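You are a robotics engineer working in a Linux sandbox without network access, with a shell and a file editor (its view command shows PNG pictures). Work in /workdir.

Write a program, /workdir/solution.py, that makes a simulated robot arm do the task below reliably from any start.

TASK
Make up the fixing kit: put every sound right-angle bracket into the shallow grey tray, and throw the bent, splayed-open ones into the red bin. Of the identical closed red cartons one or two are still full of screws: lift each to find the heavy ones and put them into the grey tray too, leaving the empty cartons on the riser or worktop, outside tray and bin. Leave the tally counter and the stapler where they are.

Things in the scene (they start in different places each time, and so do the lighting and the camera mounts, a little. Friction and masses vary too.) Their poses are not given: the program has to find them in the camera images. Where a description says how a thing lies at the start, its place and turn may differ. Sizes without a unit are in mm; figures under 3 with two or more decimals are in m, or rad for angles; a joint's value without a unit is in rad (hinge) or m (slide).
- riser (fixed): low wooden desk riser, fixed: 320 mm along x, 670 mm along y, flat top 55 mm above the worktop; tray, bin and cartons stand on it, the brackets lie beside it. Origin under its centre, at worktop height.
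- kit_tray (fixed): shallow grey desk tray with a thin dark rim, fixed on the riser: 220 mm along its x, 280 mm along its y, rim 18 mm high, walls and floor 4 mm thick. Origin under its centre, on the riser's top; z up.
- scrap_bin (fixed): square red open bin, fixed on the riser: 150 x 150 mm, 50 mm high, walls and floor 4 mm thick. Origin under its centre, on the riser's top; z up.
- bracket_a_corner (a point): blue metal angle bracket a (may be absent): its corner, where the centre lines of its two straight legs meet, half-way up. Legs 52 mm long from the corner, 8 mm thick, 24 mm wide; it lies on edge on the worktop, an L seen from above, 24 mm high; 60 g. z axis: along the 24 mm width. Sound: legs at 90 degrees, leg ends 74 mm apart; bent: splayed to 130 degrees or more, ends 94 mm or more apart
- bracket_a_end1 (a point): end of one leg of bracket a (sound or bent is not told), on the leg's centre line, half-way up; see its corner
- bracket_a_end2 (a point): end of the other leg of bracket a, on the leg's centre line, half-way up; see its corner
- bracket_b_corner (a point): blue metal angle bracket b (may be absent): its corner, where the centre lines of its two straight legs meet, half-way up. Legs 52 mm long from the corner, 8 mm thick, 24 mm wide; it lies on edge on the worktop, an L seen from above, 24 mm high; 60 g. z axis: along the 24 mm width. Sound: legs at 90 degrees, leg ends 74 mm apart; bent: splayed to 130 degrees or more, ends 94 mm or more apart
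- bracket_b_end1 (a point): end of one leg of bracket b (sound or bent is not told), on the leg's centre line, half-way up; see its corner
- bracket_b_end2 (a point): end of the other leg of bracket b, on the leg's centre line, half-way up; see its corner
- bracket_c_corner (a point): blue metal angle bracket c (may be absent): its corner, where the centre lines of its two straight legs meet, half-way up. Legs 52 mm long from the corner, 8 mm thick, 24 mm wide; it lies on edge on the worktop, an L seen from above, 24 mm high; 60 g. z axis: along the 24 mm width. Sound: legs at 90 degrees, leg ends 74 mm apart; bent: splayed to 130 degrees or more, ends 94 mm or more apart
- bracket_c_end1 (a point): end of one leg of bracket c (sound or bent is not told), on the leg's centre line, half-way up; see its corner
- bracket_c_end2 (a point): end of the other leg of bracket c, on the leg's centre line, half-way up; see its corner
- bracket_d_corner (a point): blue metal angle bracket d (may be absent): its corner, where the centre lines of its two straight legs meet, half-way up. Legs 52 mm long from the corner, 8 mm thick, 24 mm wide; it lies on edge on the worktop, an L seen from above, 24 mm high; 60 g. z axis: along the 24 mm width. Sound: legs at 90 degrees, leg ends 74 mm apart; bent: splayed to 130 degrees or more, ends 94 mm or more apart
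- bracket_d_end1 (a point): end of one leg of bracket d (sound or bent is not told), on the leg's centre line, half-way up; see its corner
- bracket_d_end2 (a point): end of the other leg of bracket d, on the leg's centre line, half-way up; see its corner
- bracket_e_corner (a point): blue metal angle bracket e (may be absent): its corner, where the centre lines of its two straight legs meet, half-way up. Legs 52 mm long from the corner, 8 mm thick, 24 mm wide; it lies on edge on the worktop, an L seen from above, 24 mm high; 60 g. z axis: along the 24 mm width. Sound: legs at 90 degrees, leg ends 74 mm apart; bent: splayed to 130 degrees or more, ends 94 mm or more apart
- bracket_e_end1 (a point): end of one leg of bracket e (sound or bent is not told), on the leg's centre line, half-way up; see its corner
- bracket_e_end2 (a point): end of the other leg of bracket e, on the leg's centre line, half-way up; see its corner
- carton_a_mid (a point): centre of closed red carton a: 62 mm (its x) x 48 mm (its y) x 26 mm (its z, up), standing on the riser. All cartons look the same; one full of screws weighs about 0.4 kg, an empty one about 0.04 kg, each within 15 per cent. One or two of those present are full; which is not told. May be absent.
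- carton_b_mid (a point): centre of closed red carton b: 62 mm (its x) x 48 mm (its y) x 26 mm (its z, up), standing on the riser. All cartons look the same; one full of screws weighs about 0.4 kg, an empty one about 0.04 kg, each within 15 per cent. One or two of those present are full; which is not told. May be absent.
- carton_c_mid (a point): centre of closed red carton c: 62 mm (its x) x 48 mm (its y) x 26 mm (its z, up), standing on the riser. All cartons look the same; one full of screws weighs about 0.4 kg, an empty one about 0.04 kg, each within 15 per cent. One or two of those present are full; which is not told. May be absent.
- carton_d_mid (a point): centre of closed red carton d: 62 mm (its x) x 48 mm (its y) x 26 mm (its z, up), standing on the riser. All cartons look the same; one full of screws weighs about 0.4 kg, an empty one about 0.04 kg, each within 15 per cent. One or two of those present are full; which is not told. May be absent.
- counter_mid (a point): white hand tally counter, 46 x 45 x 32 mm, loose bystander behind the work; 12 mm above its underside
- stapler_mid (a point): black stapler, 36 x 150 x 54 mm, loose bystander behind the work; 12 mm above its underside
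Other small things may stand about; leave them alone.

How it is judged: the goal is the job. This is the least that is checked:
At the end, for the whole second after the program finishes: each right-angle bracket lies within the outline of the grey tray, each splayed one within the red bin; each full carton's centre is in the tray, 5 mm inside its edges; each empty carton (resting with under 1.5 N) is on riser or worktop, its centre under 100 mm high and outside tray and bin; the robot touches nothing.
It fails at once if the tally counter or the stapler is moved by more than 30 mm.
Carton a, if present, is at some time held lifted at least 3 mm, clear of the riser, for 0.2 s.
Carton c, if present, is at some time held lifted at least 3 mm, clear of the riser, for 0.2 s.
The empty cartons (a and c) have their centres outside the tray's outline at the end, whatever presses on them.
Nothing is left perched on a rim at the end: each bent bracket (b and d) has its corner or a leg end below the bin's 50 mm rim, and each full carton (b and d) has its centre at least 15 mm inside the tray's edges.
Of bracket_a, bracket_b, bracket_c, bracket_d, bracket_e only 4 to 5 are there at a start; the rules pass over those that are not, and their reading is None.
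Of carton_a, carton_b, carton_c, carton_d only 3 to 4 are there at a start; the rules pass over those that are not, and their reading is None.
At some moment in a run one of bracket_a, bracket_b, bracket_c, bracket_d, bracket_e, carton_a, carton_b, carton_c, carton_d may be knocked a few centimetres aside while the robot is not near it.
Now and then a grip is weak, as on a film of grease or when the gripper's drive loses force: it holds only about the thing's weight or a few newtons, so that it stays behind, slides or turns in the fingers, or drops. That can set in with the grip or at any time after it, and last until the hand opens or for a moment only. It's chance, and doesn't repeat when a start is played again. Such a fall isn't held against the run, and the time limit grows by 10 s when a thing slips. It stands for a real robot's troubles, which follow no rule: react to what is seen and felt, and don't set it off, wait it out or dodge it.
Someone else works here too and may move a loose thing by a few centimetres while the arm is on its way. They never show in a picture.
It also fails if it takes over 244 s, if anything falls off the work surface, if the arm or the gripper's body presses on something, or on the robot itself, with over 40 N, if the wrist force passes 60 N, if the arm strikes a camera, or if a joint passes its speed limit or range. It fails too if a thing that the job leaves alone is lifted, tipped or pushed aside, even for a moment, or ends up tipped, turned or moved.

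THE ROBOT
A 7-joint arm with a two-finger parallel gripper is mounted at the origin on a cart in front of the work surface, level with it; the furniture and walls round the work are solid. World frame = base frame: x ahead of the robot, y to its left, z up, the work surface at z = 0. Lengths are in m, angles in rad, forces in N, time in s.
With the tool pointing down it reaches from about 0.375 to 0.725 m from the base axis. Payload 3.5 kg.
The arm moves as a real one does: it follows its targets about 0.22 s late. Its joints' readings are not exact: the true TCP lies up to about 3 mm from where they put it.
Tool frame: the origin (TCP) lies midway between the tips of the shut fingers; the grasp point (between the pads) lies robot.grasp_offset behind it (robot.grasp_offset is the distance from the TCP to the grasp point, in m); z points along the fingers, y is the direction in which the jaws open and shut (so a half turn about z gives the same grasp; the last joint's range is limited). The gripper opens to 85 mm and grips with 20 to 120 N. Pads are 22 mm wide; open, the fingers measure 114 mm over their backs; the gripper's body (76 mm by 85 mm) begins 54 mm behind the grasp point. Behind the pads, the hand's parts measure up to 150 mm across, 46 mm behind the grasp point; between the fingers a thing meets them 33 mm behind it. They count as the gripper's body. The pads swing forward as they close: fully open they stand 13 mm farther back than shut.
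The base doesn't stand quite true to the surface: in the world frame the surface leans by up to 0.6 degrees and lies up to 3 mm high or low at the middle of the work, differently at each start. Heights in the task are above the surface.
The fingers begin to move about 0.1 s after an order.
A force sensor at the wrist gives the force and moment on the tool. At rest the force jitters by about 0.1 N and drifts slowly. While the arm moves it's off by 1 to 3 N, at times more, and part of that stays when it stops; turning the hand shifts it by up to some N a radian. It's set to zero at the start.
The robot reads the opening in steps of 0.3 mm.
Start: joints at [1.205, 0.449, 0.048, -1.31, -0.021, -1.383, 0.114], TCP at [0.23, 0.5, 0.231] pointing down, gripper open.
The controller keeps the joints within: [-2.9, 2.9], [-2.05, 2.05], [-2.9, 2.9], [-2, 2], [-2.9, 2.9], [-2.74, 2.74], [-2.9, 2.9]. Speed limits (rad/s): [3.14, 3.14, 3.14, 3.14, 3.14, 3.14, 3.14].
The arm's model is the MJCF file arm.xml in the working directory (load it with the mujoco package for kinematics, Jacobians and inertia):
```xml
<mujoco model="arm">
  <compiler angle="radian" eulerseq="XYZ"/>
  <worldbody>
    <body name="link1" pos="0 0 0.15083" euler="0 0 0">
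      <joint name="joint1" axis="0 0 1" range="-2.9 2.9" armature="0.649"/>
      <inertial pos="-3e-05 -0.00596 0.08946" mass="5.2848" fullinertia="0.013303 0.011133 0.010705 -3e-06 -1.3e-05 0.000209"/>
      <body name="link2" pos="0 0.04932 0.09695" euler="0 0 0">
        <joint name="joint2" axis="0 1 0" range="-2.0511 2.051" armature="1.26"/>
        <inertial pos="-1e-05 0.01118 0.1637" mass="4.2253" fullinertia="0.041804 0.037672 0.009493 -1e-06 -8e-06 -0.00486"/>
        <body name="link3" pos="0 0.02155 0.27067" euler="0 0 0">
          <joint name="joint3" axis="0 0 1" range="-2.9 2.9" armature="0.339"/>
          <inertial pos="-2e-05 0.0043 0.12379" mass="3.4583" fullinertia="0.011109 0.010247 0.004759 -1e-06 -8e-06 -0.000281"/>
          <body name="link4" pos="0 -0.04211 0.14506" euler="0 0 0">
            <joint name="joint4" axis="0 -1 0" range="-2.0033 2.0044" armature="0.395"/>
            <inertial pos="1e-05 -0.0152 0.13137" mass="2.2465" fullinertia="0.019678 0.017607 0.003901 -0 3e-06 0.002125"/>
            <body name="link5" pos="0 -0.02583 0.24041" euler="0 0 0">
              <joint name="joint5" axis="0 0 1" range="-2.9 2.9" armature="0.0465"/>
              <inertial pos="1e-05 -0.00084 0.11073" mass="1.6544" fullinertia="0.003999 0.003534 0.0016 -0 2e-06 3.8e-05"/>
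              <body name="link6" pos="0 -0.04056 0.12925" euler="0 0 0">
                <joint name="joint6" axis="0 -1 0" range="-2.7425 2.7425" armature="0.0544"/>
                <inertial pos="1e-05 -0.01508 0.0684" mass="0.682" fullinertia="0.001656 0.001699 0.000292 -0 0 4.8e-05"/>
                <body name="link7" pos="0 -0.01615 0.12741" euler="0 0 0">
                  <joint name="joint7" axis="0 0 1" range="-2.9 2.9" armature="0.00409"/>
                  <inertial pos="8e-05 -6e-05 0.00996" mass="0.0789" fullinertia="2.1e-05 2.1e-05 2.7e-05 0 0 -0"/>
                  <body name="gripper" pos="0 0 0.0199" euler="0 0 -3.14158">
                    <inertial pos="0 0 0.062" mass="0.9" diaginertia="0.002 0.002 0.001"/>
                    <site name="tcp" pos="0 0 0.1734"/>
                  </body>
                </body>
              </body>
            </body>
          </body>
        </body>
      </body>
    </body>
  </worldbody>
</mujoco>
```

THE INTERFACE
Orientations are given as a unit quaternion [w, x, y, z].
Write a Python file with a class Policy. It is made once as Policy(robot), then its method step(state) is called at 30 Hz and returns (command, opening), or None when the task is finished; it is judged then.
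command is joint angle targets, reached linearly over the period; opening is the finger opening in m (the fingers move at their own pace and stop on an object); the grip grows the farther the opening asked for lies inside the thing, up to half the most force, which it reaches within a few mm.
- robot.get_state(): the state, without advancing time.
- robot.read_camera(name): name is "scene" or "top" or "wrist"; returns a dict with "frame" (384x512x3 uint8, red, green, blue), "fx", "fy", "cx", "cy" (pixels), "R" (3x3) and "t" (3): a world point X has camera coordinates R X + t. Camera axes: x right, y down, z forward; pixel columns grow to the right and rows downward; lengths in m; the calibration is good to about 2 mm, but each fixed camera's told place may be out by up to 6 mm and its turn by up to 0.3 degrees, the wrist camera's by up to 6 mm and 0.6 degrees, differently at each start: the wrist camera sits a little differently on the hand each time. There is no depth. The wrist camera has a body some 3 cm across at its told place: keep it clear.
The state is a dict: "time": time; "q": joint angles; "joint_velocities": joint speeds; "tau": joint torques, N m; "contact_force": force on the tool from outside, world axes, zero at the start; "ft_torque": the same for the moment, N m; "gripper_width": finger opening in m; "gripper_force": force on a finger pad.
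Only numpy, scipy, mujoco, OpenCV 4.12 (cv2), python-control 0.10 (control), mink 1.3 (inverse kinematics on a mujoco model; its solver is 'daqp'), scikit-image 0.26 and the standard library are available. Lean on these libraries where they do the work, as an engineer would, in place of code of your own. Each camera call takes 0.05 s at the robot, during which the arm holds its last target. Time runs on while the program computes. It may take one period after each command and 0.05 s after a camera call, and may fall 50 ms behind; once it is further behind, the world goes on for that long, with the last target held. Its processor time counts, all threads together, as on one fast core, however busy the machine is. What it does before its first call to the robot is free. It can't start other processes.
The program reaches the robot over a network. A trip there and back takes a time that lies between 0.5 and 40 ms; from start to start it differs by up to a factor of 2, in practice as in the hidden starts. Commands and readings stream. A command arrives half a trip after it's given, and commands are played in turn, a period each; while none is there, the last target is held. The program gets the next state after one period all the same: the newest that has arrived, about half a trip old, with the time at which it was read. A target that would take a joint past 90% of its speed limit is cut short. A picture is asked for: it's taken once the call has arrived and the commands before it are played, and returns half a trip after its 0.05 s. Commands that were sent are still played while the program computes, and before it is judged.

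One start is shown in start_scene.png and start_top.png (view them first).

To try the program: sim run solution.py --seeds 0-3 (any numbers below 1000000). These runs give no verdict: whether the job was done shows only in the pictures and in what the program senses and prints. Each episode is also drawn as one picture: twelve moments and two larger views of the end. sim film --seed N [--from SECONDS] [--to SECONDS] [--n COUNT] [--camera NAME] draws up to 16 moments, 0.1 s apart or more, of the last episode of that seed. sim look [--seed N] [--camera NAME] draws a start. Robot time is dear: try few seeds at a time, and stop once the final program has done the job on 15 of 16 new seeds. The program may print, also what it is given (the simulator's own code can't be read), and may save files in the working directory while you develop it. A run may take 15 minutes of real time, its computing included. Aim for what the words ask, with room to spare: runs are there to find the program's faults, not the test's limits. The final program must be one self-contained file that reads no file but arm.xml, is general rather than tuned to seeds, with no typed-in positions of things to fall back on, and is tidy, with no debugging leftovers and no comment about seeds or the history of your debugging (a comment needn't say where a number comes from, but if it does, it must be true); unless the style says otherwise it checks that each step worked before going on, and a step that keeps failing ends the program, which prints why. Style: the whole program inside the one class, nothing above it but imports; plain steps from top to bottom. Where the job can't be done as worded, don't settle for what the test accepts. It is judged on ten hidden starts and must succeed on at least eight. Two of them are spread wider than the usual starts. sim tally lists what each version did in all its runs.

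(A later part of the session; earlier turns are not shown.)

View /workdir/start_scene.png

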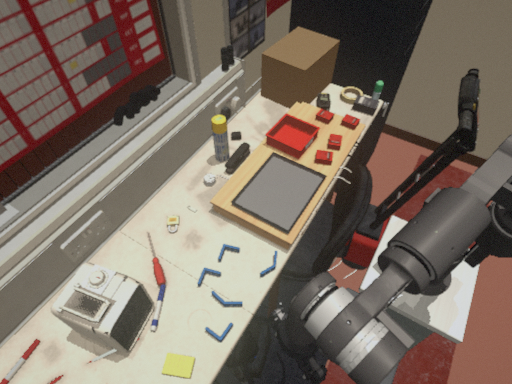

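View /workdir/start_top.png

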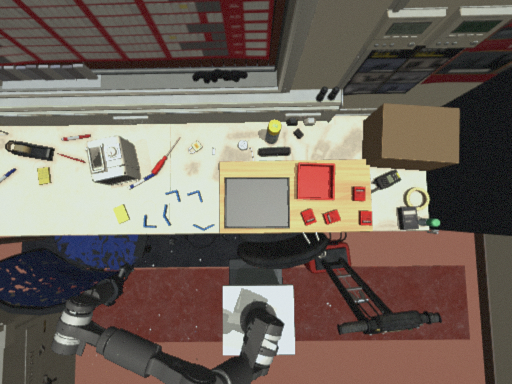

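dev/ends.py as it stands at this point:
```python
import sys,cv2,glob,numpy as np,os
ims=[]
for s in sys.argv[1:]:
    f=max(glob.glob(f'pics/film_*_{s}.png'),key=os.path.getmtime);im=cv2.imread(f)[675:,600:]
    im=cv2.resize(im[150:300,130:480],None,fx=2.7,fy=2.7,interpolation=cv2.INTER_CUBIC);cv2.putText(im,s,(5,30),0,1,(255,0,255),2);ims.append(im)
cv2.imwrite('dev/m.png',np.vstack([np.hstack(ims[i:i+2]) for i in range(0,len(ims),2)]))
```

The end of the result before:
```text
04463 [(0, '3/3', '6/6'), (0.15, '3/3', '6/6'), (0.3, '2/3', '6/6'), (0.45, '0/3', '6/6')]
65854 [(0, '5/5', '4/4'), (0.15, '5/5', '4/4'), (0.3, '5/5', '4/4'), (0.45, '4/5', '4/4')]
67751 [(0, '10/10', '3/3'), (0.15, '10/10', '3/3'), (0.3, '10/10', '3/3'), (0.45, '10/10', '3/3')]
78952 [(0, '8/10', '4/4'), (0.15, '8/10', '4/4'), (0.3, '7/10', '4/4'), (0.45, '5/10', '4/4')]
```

```bash
cd /workdir; md5sum solution.py; sim run solution.py --seeds 200-207 | tee dev/final2.txt | grep -v 'put down\|drawn'; python dev/ends.py $(seq 200 207)
```

View /workdir/dev/m.png

```text
2a7d13a484e285f8e001623fffbadcb4  solution.py
seed 200: ran (139.97 s, 4.83 s of it while the program computed)
  peaks (forces smoothed over 0.04 s; joint_speed as a share of its limit): {'wrist_N': 19.3, 'joint_speed': 0.75}
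  printed:
      17.9 s  survey: 8 things, 8 to handle
      39.9 s  carton weighs 4.30 N
      53.0 s  carton weighs 3.91 N
      68.3 s  carton weighs 0.50 N
     112.2 s  carton weighs 0.62 N
     138.0 s  survey: 8 things, 0 to handle
     138.0 s  done: bracket at bin, bracket at bin, bracket at tray, bracket at tray, carton at riser, carton at riser, carton at tray, carton at tray
seed 201: ran (137.55 s, 4.58 s of it while the program computed)
  peaks (forces smoothed over 0.04 s; joint_speed as a share of its limit): {'wrist_N': 21.83, 'joint_speed': 0.7}; upsets: ['bracket_e knocked at 9.4 s']
  printed:
      19.4 s  survey: 7 things, 7 to handle
      38.5 s  bracket: it slipped out of the fingers
      60.0 s  carton weighs 3.60 N
      88.7 s  carton: it slipped out of the fingers
      96.6 s  carton weighs 0.59 N
     108.8 s  carton weighs 3.54 N
     135.6 s  survey: 7 things, 0 to handle
     135.6 s  done: bracket at bin, bracket at bin, bracket at tray, bracket at tray, carton at riser, carton at tray, carton at tray
seed 202: ran (139.45 s, 5.19 s of it while the program computed)
  peaks (forces smoothed over 0.04 s; joint_speed as a share of its limit): {'wrist_N': 27.48, 'joint_speed': 0.73}; upsets: ['bracket_b knocked at 29.4 s']
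  printed:
      18.5 s  survey: 8 things, 8 to handle
      41.2 s  carton weighs 0.20 N
      85.5 s  carton weighs 0.35 N
      98.3 s  carton weighs 4.06 N
     137.4 s  survey: 8 things, 0 to handle
     137.4 s  done: bracket at bin, bracket at bin, bracket at tray, bracket at tray, bracket at tray, carton at riser, carton at riser, carton at tray
seed 203: ran (146.69 s, 7.08 s of it while the program computed)
  peaks (forces smoothed over 0.04 s; joint_speed as a share of its limit): {'wrist_N': 18.48, 'joint_speed': 0.72}; upsets: ['carton_d knocked at 12.8 s', 'bracket_a was moved 23 mm at 34.4 s']
  printed:
      16.9 s  survey: 8 things, 8 to handle
      25.9 s  carton weighs 3.56 N
      67.9 s  carton: the grip is too weak to carry it
      76.9 s  carton weighs 0.88 N
      88.6 s  carton weighs 0.55 N
     116.1 s  carton weighs 3.69 N
     144.8 s  survey: 8 things, 0 to handle
     144.8 s  done: bracket at bin, bracket at tray, bracket at tray, bracket at tray, carton at riser, carton at riser, carton at tray, carton at tray
seed 204: ran (138.67 s, 5.09 s of it while the program computed)
  peaks (forces smoothed over 0.04 s; joint_speed as a share of its limit): {'wrist_N': 20.98, 'joint_speed': 0.73}; upsets: ['bracket_b knocked at 20.7 s']
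  printed:
      20.1 s  survey: 8 things, 8 to handle
      44.4 s  carton weighs 4.43 N
      57.8 s  carton weighs 0.48 N
      70.4 s  carton weighs 0.51 N
      83.4 s  carton weighs 3.92 N
     136.8 s  survey: 8 things, 0 to handle
     136.8 s  done: bracket at bin, bracket at tray, bracket at tray, bracket at tray, carton at riser, carton at riser, carton at tray, carton at tray
seed 205: ran (141.67 s, 5.83 s of it while the program computed)
  peaks (forces smoothed over 0.04 s; joint_speed as a share of its limit): {'wrist_N': 25.23, 'joint_speed': 0.7}; upsets: ['bracket_a knocked at 11.7 s']
  printed:
      19.0 s  survey: 8 things, 8 to handle
      27.9 s  carton weighs 3.39 N
      57.5 s  carton weighs 3.62 N
      85.1 s  carton weighs 0.33 N
     112.8 s  carton weighs 0.39 N
     139.6 s  survey: 8 things, 0 to handle
     139.6 s  done: bracket at bin, bracket at tray, bracket at tray, bracket at tray, carton at riser, carton at riser, carton at tray, carton at tray
seed 206: ran (134.34 s, 4.62 s of it while the program computed)
  peaks (forces smoothed over 0.04 s; joint_speed as a share of its limit): {'wrist_N': 21.04, 'joint_speed': 0.75}; upsets: ['bracket_a was moved 22 mm at 19.1 s', 'bracket_e knocked at 52.0 s']
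  printed:
      17.5 s  survey: 7 things, 7 to handle
      55.1 s  carton weighs 4.89 N
      69.5 s  carton weighs 0.69 N
      96.7 s  carton: it slipped out of the fingers
     104.3 s  carton weighs 0.50 N
     132.5 s  survey: 7 things, 0 to handle
     132.5 s  done: bracket at bin, bracket at tray, bracket at tray, bracket at tray, carton at riser, carton at riser, carton at tray
seed 207: ran (174.92 s, 7.0 s of it while the program computed)
  peaks (forces smoothed over 0.04 s; joint_speed as a share of its limit): {'wrist_N': 22.5, 'joint_speed': 0.75}; upsets: ['bracket_a was moved 16 mm at 19.0 s', 'carton_a knocked at 40.0 s']
  printed:
      19.9 s  survey: 9 things, 9 to handle
      57.0 s  carton weighs 4.50 N
      75.1 s  survey: 9 things, 6 to handle
      81.1 s  carton: it slipped out of the fingers
      88.3 s  carton weighs 0.21 N
      99.9 s  carton weighs 4.47 N
     139.2 s  carton: it slipped out of the fingers
     146.4 s  carton weighs 0.72 N
     173.0 s  survey: 9 things, 0 to handle
     173.0 s  done: bracket at bin, bracket at bin, bracket at tray, bracket at tray, bracket at tray, carton at riser, carton at riser, carton at tray, carton at tray
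8 run
```

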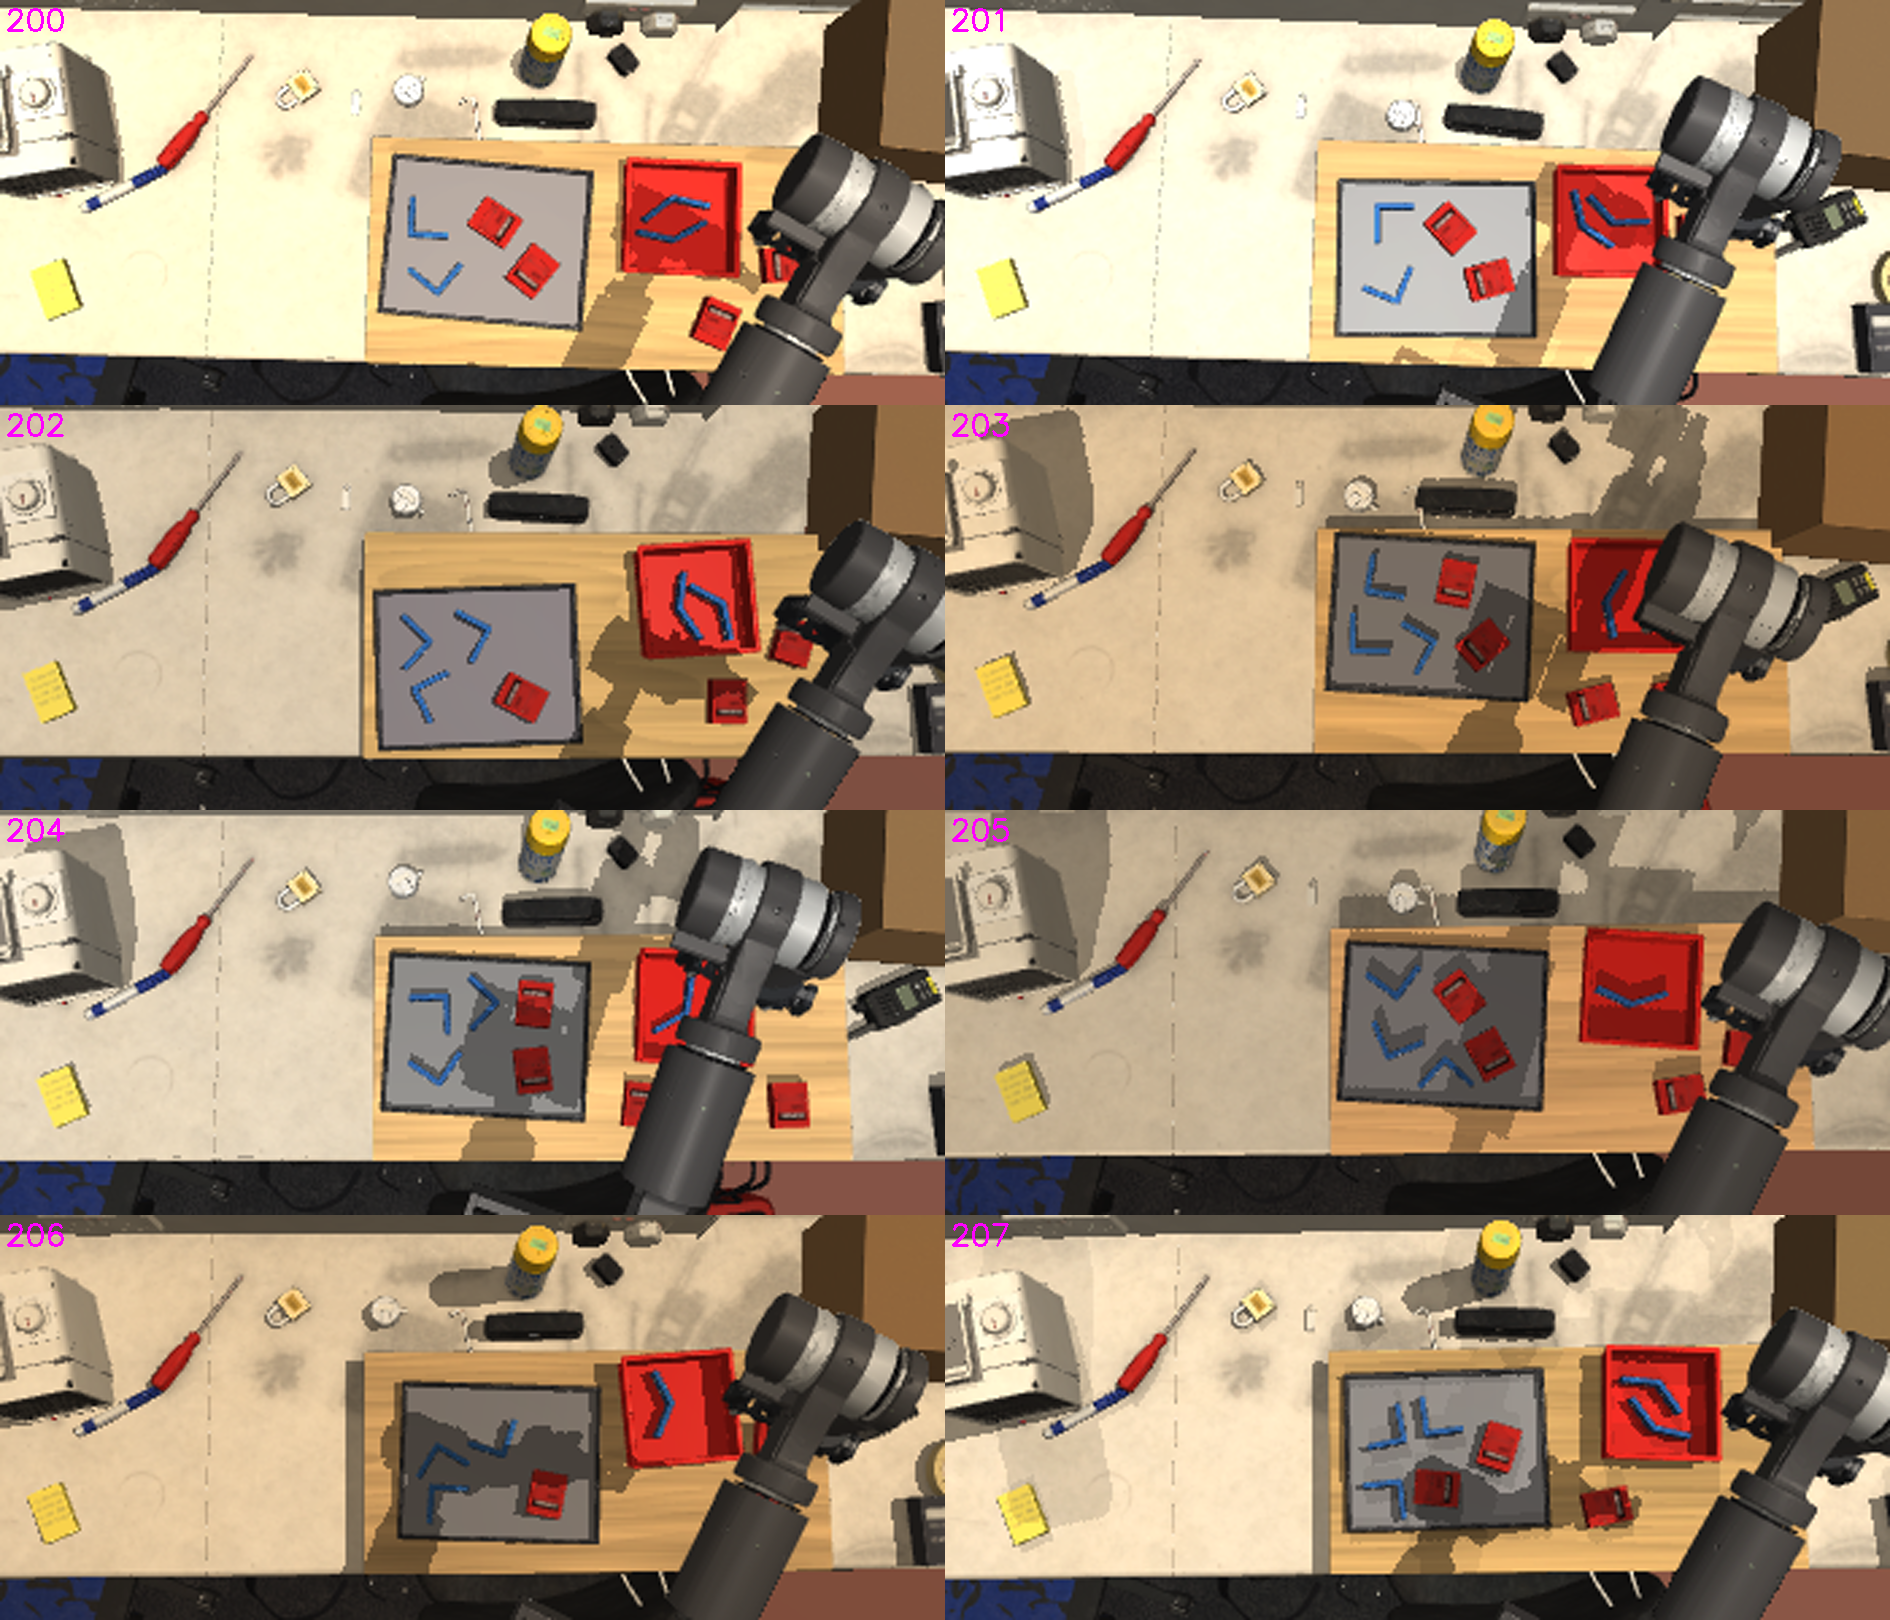

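```bash
cd /workdir; md5sum solution.py; sim run solution.py --seeds 208-215 | tee dev/final3.txt | grep -v 'put down\|drawn'; python dev/ends.py $(seq 208 215)
```

```text
2a7d13a484e285f8e001623fffbadcb4  solution.py
seed 208: ran (138.74 s, 5.56 s of it while the program computed)
  peaks (forces smoothed over 0.04 s; joint_speed as a share of its limit): {'wrist_N': 23.84, 'joint_speed': 0.7}; upsets: ['bracket_a knocked at 28.4 s']
  printed:
      19.3 s  survey: 8 things, 8 to handle
      40.8 s  carton weighs 0.47 N
      81.7 s  carton weighs 3.36 N
     123.5 s  carton weighs 4.71 N
     136.8 s  survey: 8 things, 0 to handle
     136.8 s  done: bracket at bin, bracket at bin, bracket at tray, bracket at tray, bracket at tray, carton at riser, carton at tray, carton at tray
seed 209: ran (138.82 s, 5.53 s of it while the program computed)
  peaks (forces smoothed over 0.04 s; joint_speed as a share of its limit): {'wrist_N': 27.46, 'joint_speed': 0.82}
  printed:
      18.2 s  survey: 8 things, 8 to handle
      26.5 s  carton weighs 0.68 N
      53.8 s  carton weighs 3.80 N
      67.8 s  carton weighs 4.09 N
      96.5 s  carton weighs 0.66 N
     137.0 s  survey: 8 things, 0 to handle
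     137.0 s  done: bracket at bin, bracket at tray, bracket at tray, bracket at tray, carton at riser, carton at riser, carton at tray, carton at tray
seed 210: ran (151.86 s, 6.57 s of it while the program computed)
  peaks (forces smoothed over 0.04 s; joint_speed as a share of its limit): {'wrist_N': 23.88, 'joint_speed': 0.7}; upsets: ['bracket_d knocked at 36.8 s', 'bracket_a was moved 23 mm at 47.5 s']
  printed:
      18.2 s  survey: 8 things, 8 to handle
      27.1 s  carton weighs 0.49 N
      39.6 s  carton weighs 0.57 N
      71.2 s  bracket: it slipped out of the fingers
      94.3 s  carton weighs 4.45 N
     149.8 s  survey: 8 things, 0 to handle
     149.8 s  done: bracket at bin, bracket at bin, bracket at tray, bracket at tray, bracket at tray, carton at riser, carton at riser, carton at tray
seed 211: ran (156.68 s, 5.25 s of it while the program computed)
  peaks (forces smoothed over 0.04 s; joint_speed as a share of its limit): {'wrist_N': 30.55, 'joint_speed': 0.75}; upsets: ['carton_c knocked at 29.0 s', 'bracket_a was moved 22 mm at 36.0 s']
  printed:
      18.4 s  survey: 8 things, 8 to handle
      27.6 s  carton weighs 4.28 N
      58.2 s  survey: 8 things, 6 to handle
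      65.2 s  carton weighs 0.54 N
      77.5 s  carton weighs 0.66 N
     124.7 s  carton weighs 4.26 N
     154.7 s  survey: 8 things, 0 to handle
     154.7 s  done: bracket at bin, bracket at bin, bracket at tray, bracket at tray, carton at riser, carton at riser, carton at tray, carton at tray
seed 212: ran (130.54 s, 4.73 s of it while the program computed)
  peaks (forces smoothed over 0.04 s; joint_speed as a share of its limit): {'wrist_N': 18.49, 'joint_speed': 0.8}
  printed:
      16.9 s  survey: 7 things, 7 to handle
      53.5 s  carton weighs 0.48 N
      67.4 s  carton weighs 0.53 N
      79.4 s  carton weighs 4.26 N
     106.4 s  bracket: it slipped out of the fingers
     128.7 s  survey: 7 things, 0 to handle
     128.7 s  done: bracket at bin, bracket at tray, bracket at tray, bracket at tray, carton at riser, carton at riser, carton at tray
seed 213: ran (145.45 s, 5.08 s of it while the program computed)
  peaks (forces smoothed over 0.04 s; joint_speed as a share of its limit): {'wrist_N': 21.47, 'joint_speed': 0.74}
  printed:
      18.9 s  survey: 8 things, 8 to handle
      27.6 s  carton weighs 0.60 N
      71.6 s  carton weighs 3.78 N
     129.5 s  carton weighs 4.01 N
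     143.4 s  survey: 8 things, 0 to handle
     143.4 s  done: bracket at bin, bracket at bin, bracket at tray, bracket at tray, bracket at tray, carton at riser, carton at tray, carton at tray
seed 214: ran (144.56 s, 4.68 s of it while the program computed)
  peaks (forces smoothed over 0.04 s; joint_speed as a share of its limit): {'wrist_N': 23.11, 'joint_speed': 0.73}; upsets: ['bracket_a was moved 24 mm at 17.8 s', 'carton_c knocked at 19.0 s']
  printed:
      19.9 s  survey: 7 things, 7 to handle
      27.0 s  carton: it slipped out of the fingers
      39.0 s  survey: 7 things, 7 to handle
      46.1 s  carton weighs 0.56 N
      58.5 s  carton weighs 0.33 N
      85.6 s  carton weighs 4.48 N
     142.6 s  survey: 7 things, 0 to handle
     142.6 s  done: bracket at bin, bracket at bin, bracket at tray, bracket at tray, carton at riser, carton at riser, carton at tray
seed 215: ran (140.68 s, 6.43 s of it while the program computed)
  peaks (forces smoothed over 0.04 s; joint_speed as a share of its limit): {'wrist_N': 27.44, 'joint_speed': 0.72}; upsets: ['bracket_a was moved 25 mm at 17.6 s', 'bracket_a knocked at 50.3 s']
  printed:
      20.3 s  survey: 8 things, 8 to handle
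      56.5 s  carton weighs 4.45 N
      69.7 s  carton weighs 0.35 N
      96.4 s  carton weighs 4.34 N
     138.7 s  survey: 8 things, 0 to handle
     138.7 s  done: bracket at bin, bracket at bin, bracket at tray, bracket at tray, bracket at tray, carton at riser, carton at tray, carton at tray
8 run
```

View /workdir/dev/m.png

```bash
cd /workdir; sim tally | tail -40; ls; cat dev/ends.py
```

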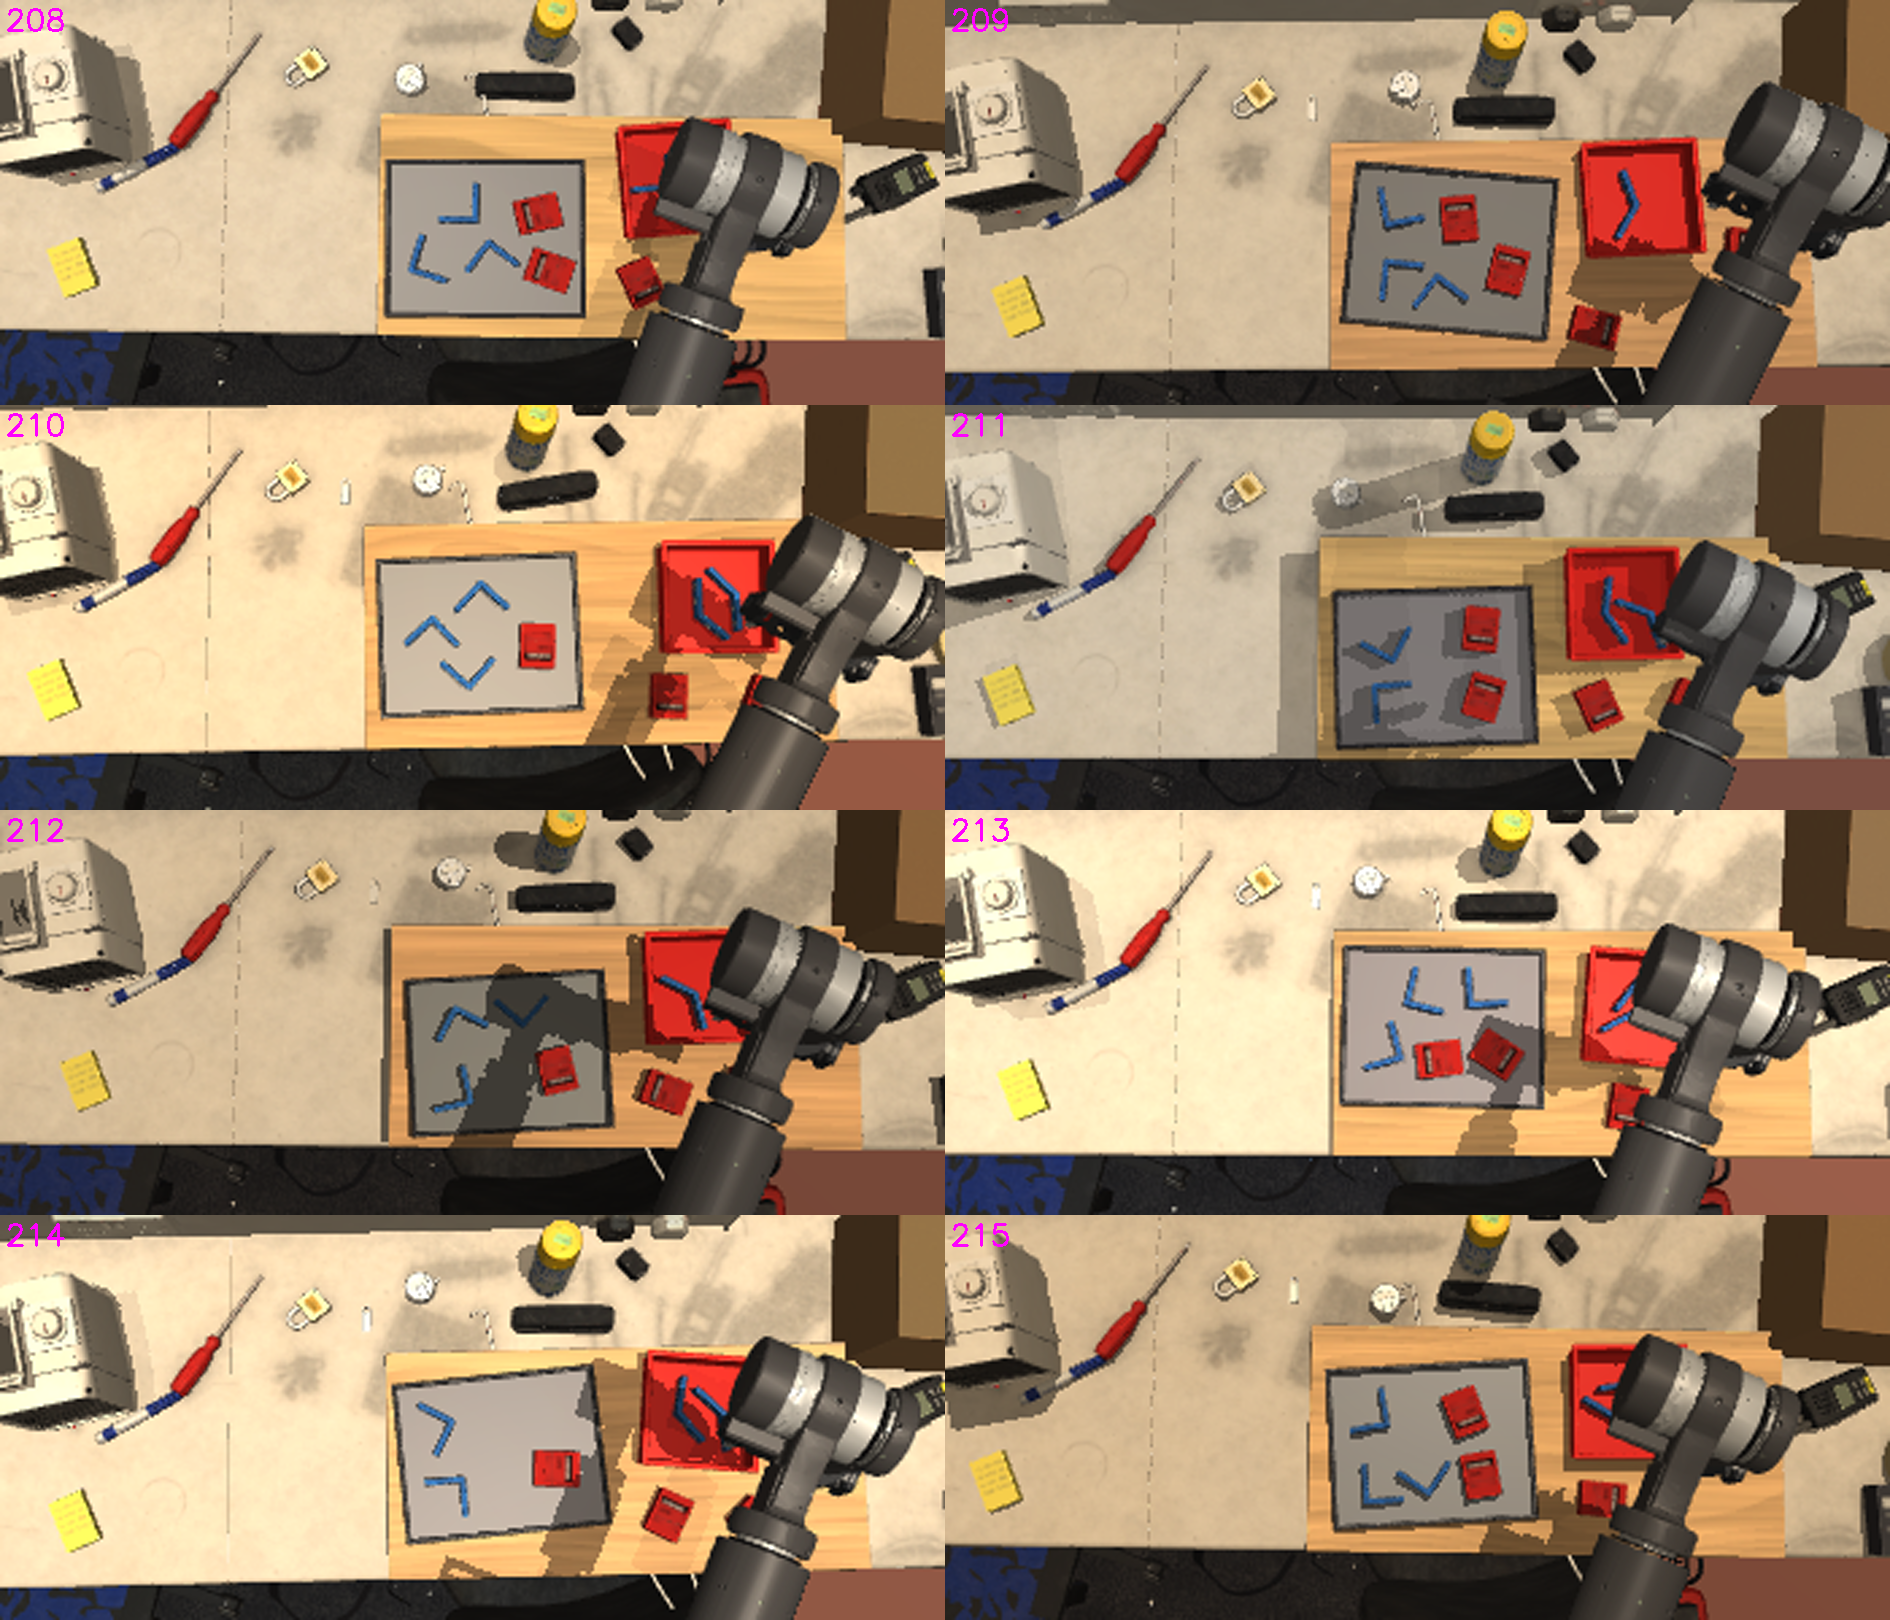

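```text
versions 1-1: 2 runs
version 2, probe2.py: 1 runs, on seeds 1; peak wrist force 16 N, highest fall 0 mm, largest shift of a thing to be left alone 0 mm
version 3, logged.py: 1 runs, on seeds 20; peak wrist force 16 N, highest fall 0 mm, largest shift of a thing to be left alone 0 mm
version 4, logged.py: 4 runs, on seeds 9,11,17,21; peak wrist force 28 N, highest fall 823 mm, largest shift of a thing to be left alone 0 mm
version 5, logged.py: 4 runs, on seeds 30-33; peak wrist force 64 N, highest fall 0 mm, largest shift of a thing to be left alone 0 mm
version 6, logged.py: 4 runs, on seeds 40-43; peak wrist force 31 N, highest fall 614 mm, largest shift of a thing to be left alone 0 mm
version 7, logged.py: 2 runs, on seeds 31,42; peak wrist force 30 N, highest fall 0 mm, largest shift of a thing to be left alone 0 mm
version 8, logged.py: 2 runs, on seeds 50-51; peak wrist force 31 N, highest fall 1 mm, largest shift of a thing to be left alone 12 mm
version 9, logged.py: 2 runs, on seeds 50-51; peak wrist force 38 N, highest fall 3 mm, largest shift of a thing to be left alone 12 mm
version 10, logged.py: 1 runs, on seeds 51; peak wrist force 23 N, highest fall 0 mm, largest shift of a thing to be left alone 12 mm
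version 11, solution.py: 8 runs, on seeds 100-107; peak wrist force 27 N, highest fall 0 mm, largest shift of a thing to be left alone 0 mm
version 12, logged.py: 1 runs, on seeds 106; peak wrist force 25 N, highest fall 0 mm, largest shift of a thing to be left alone 0 mm
version 13, solution.py as it stands: 16 runs, on seeds 200-215; peak wrist force 31 N, highest fall 0 mm, largest shift of a thing to be left alone 0 mm
arm.xml
dev
logged.py
pics
probe.py
probe2.py
solution.py
start_scene.png
start_top.png
import sys,cv2,glob,numpy as np,os
ims=[]
for s in sys.argv[1:]:
    f=max(glob.glob(f'pics/film_*_{s}.png'),key=os.path.getmtime);im=cv2.imread(f)[675:,600:]
    im=cv2.resize(im[150:300,130:480],None,fx=2.7,fy=2.7,interpolation=cv2.INTER_CUBIC);cv2.putText(im,s,(5,30),0,1,(255,0,255),2);ims.append(im)
cv2.imwrite('dev/m.png',np.vstack([np.hstack(ims[i:i+2]) for i in range(0,len(ims),2)]))
```

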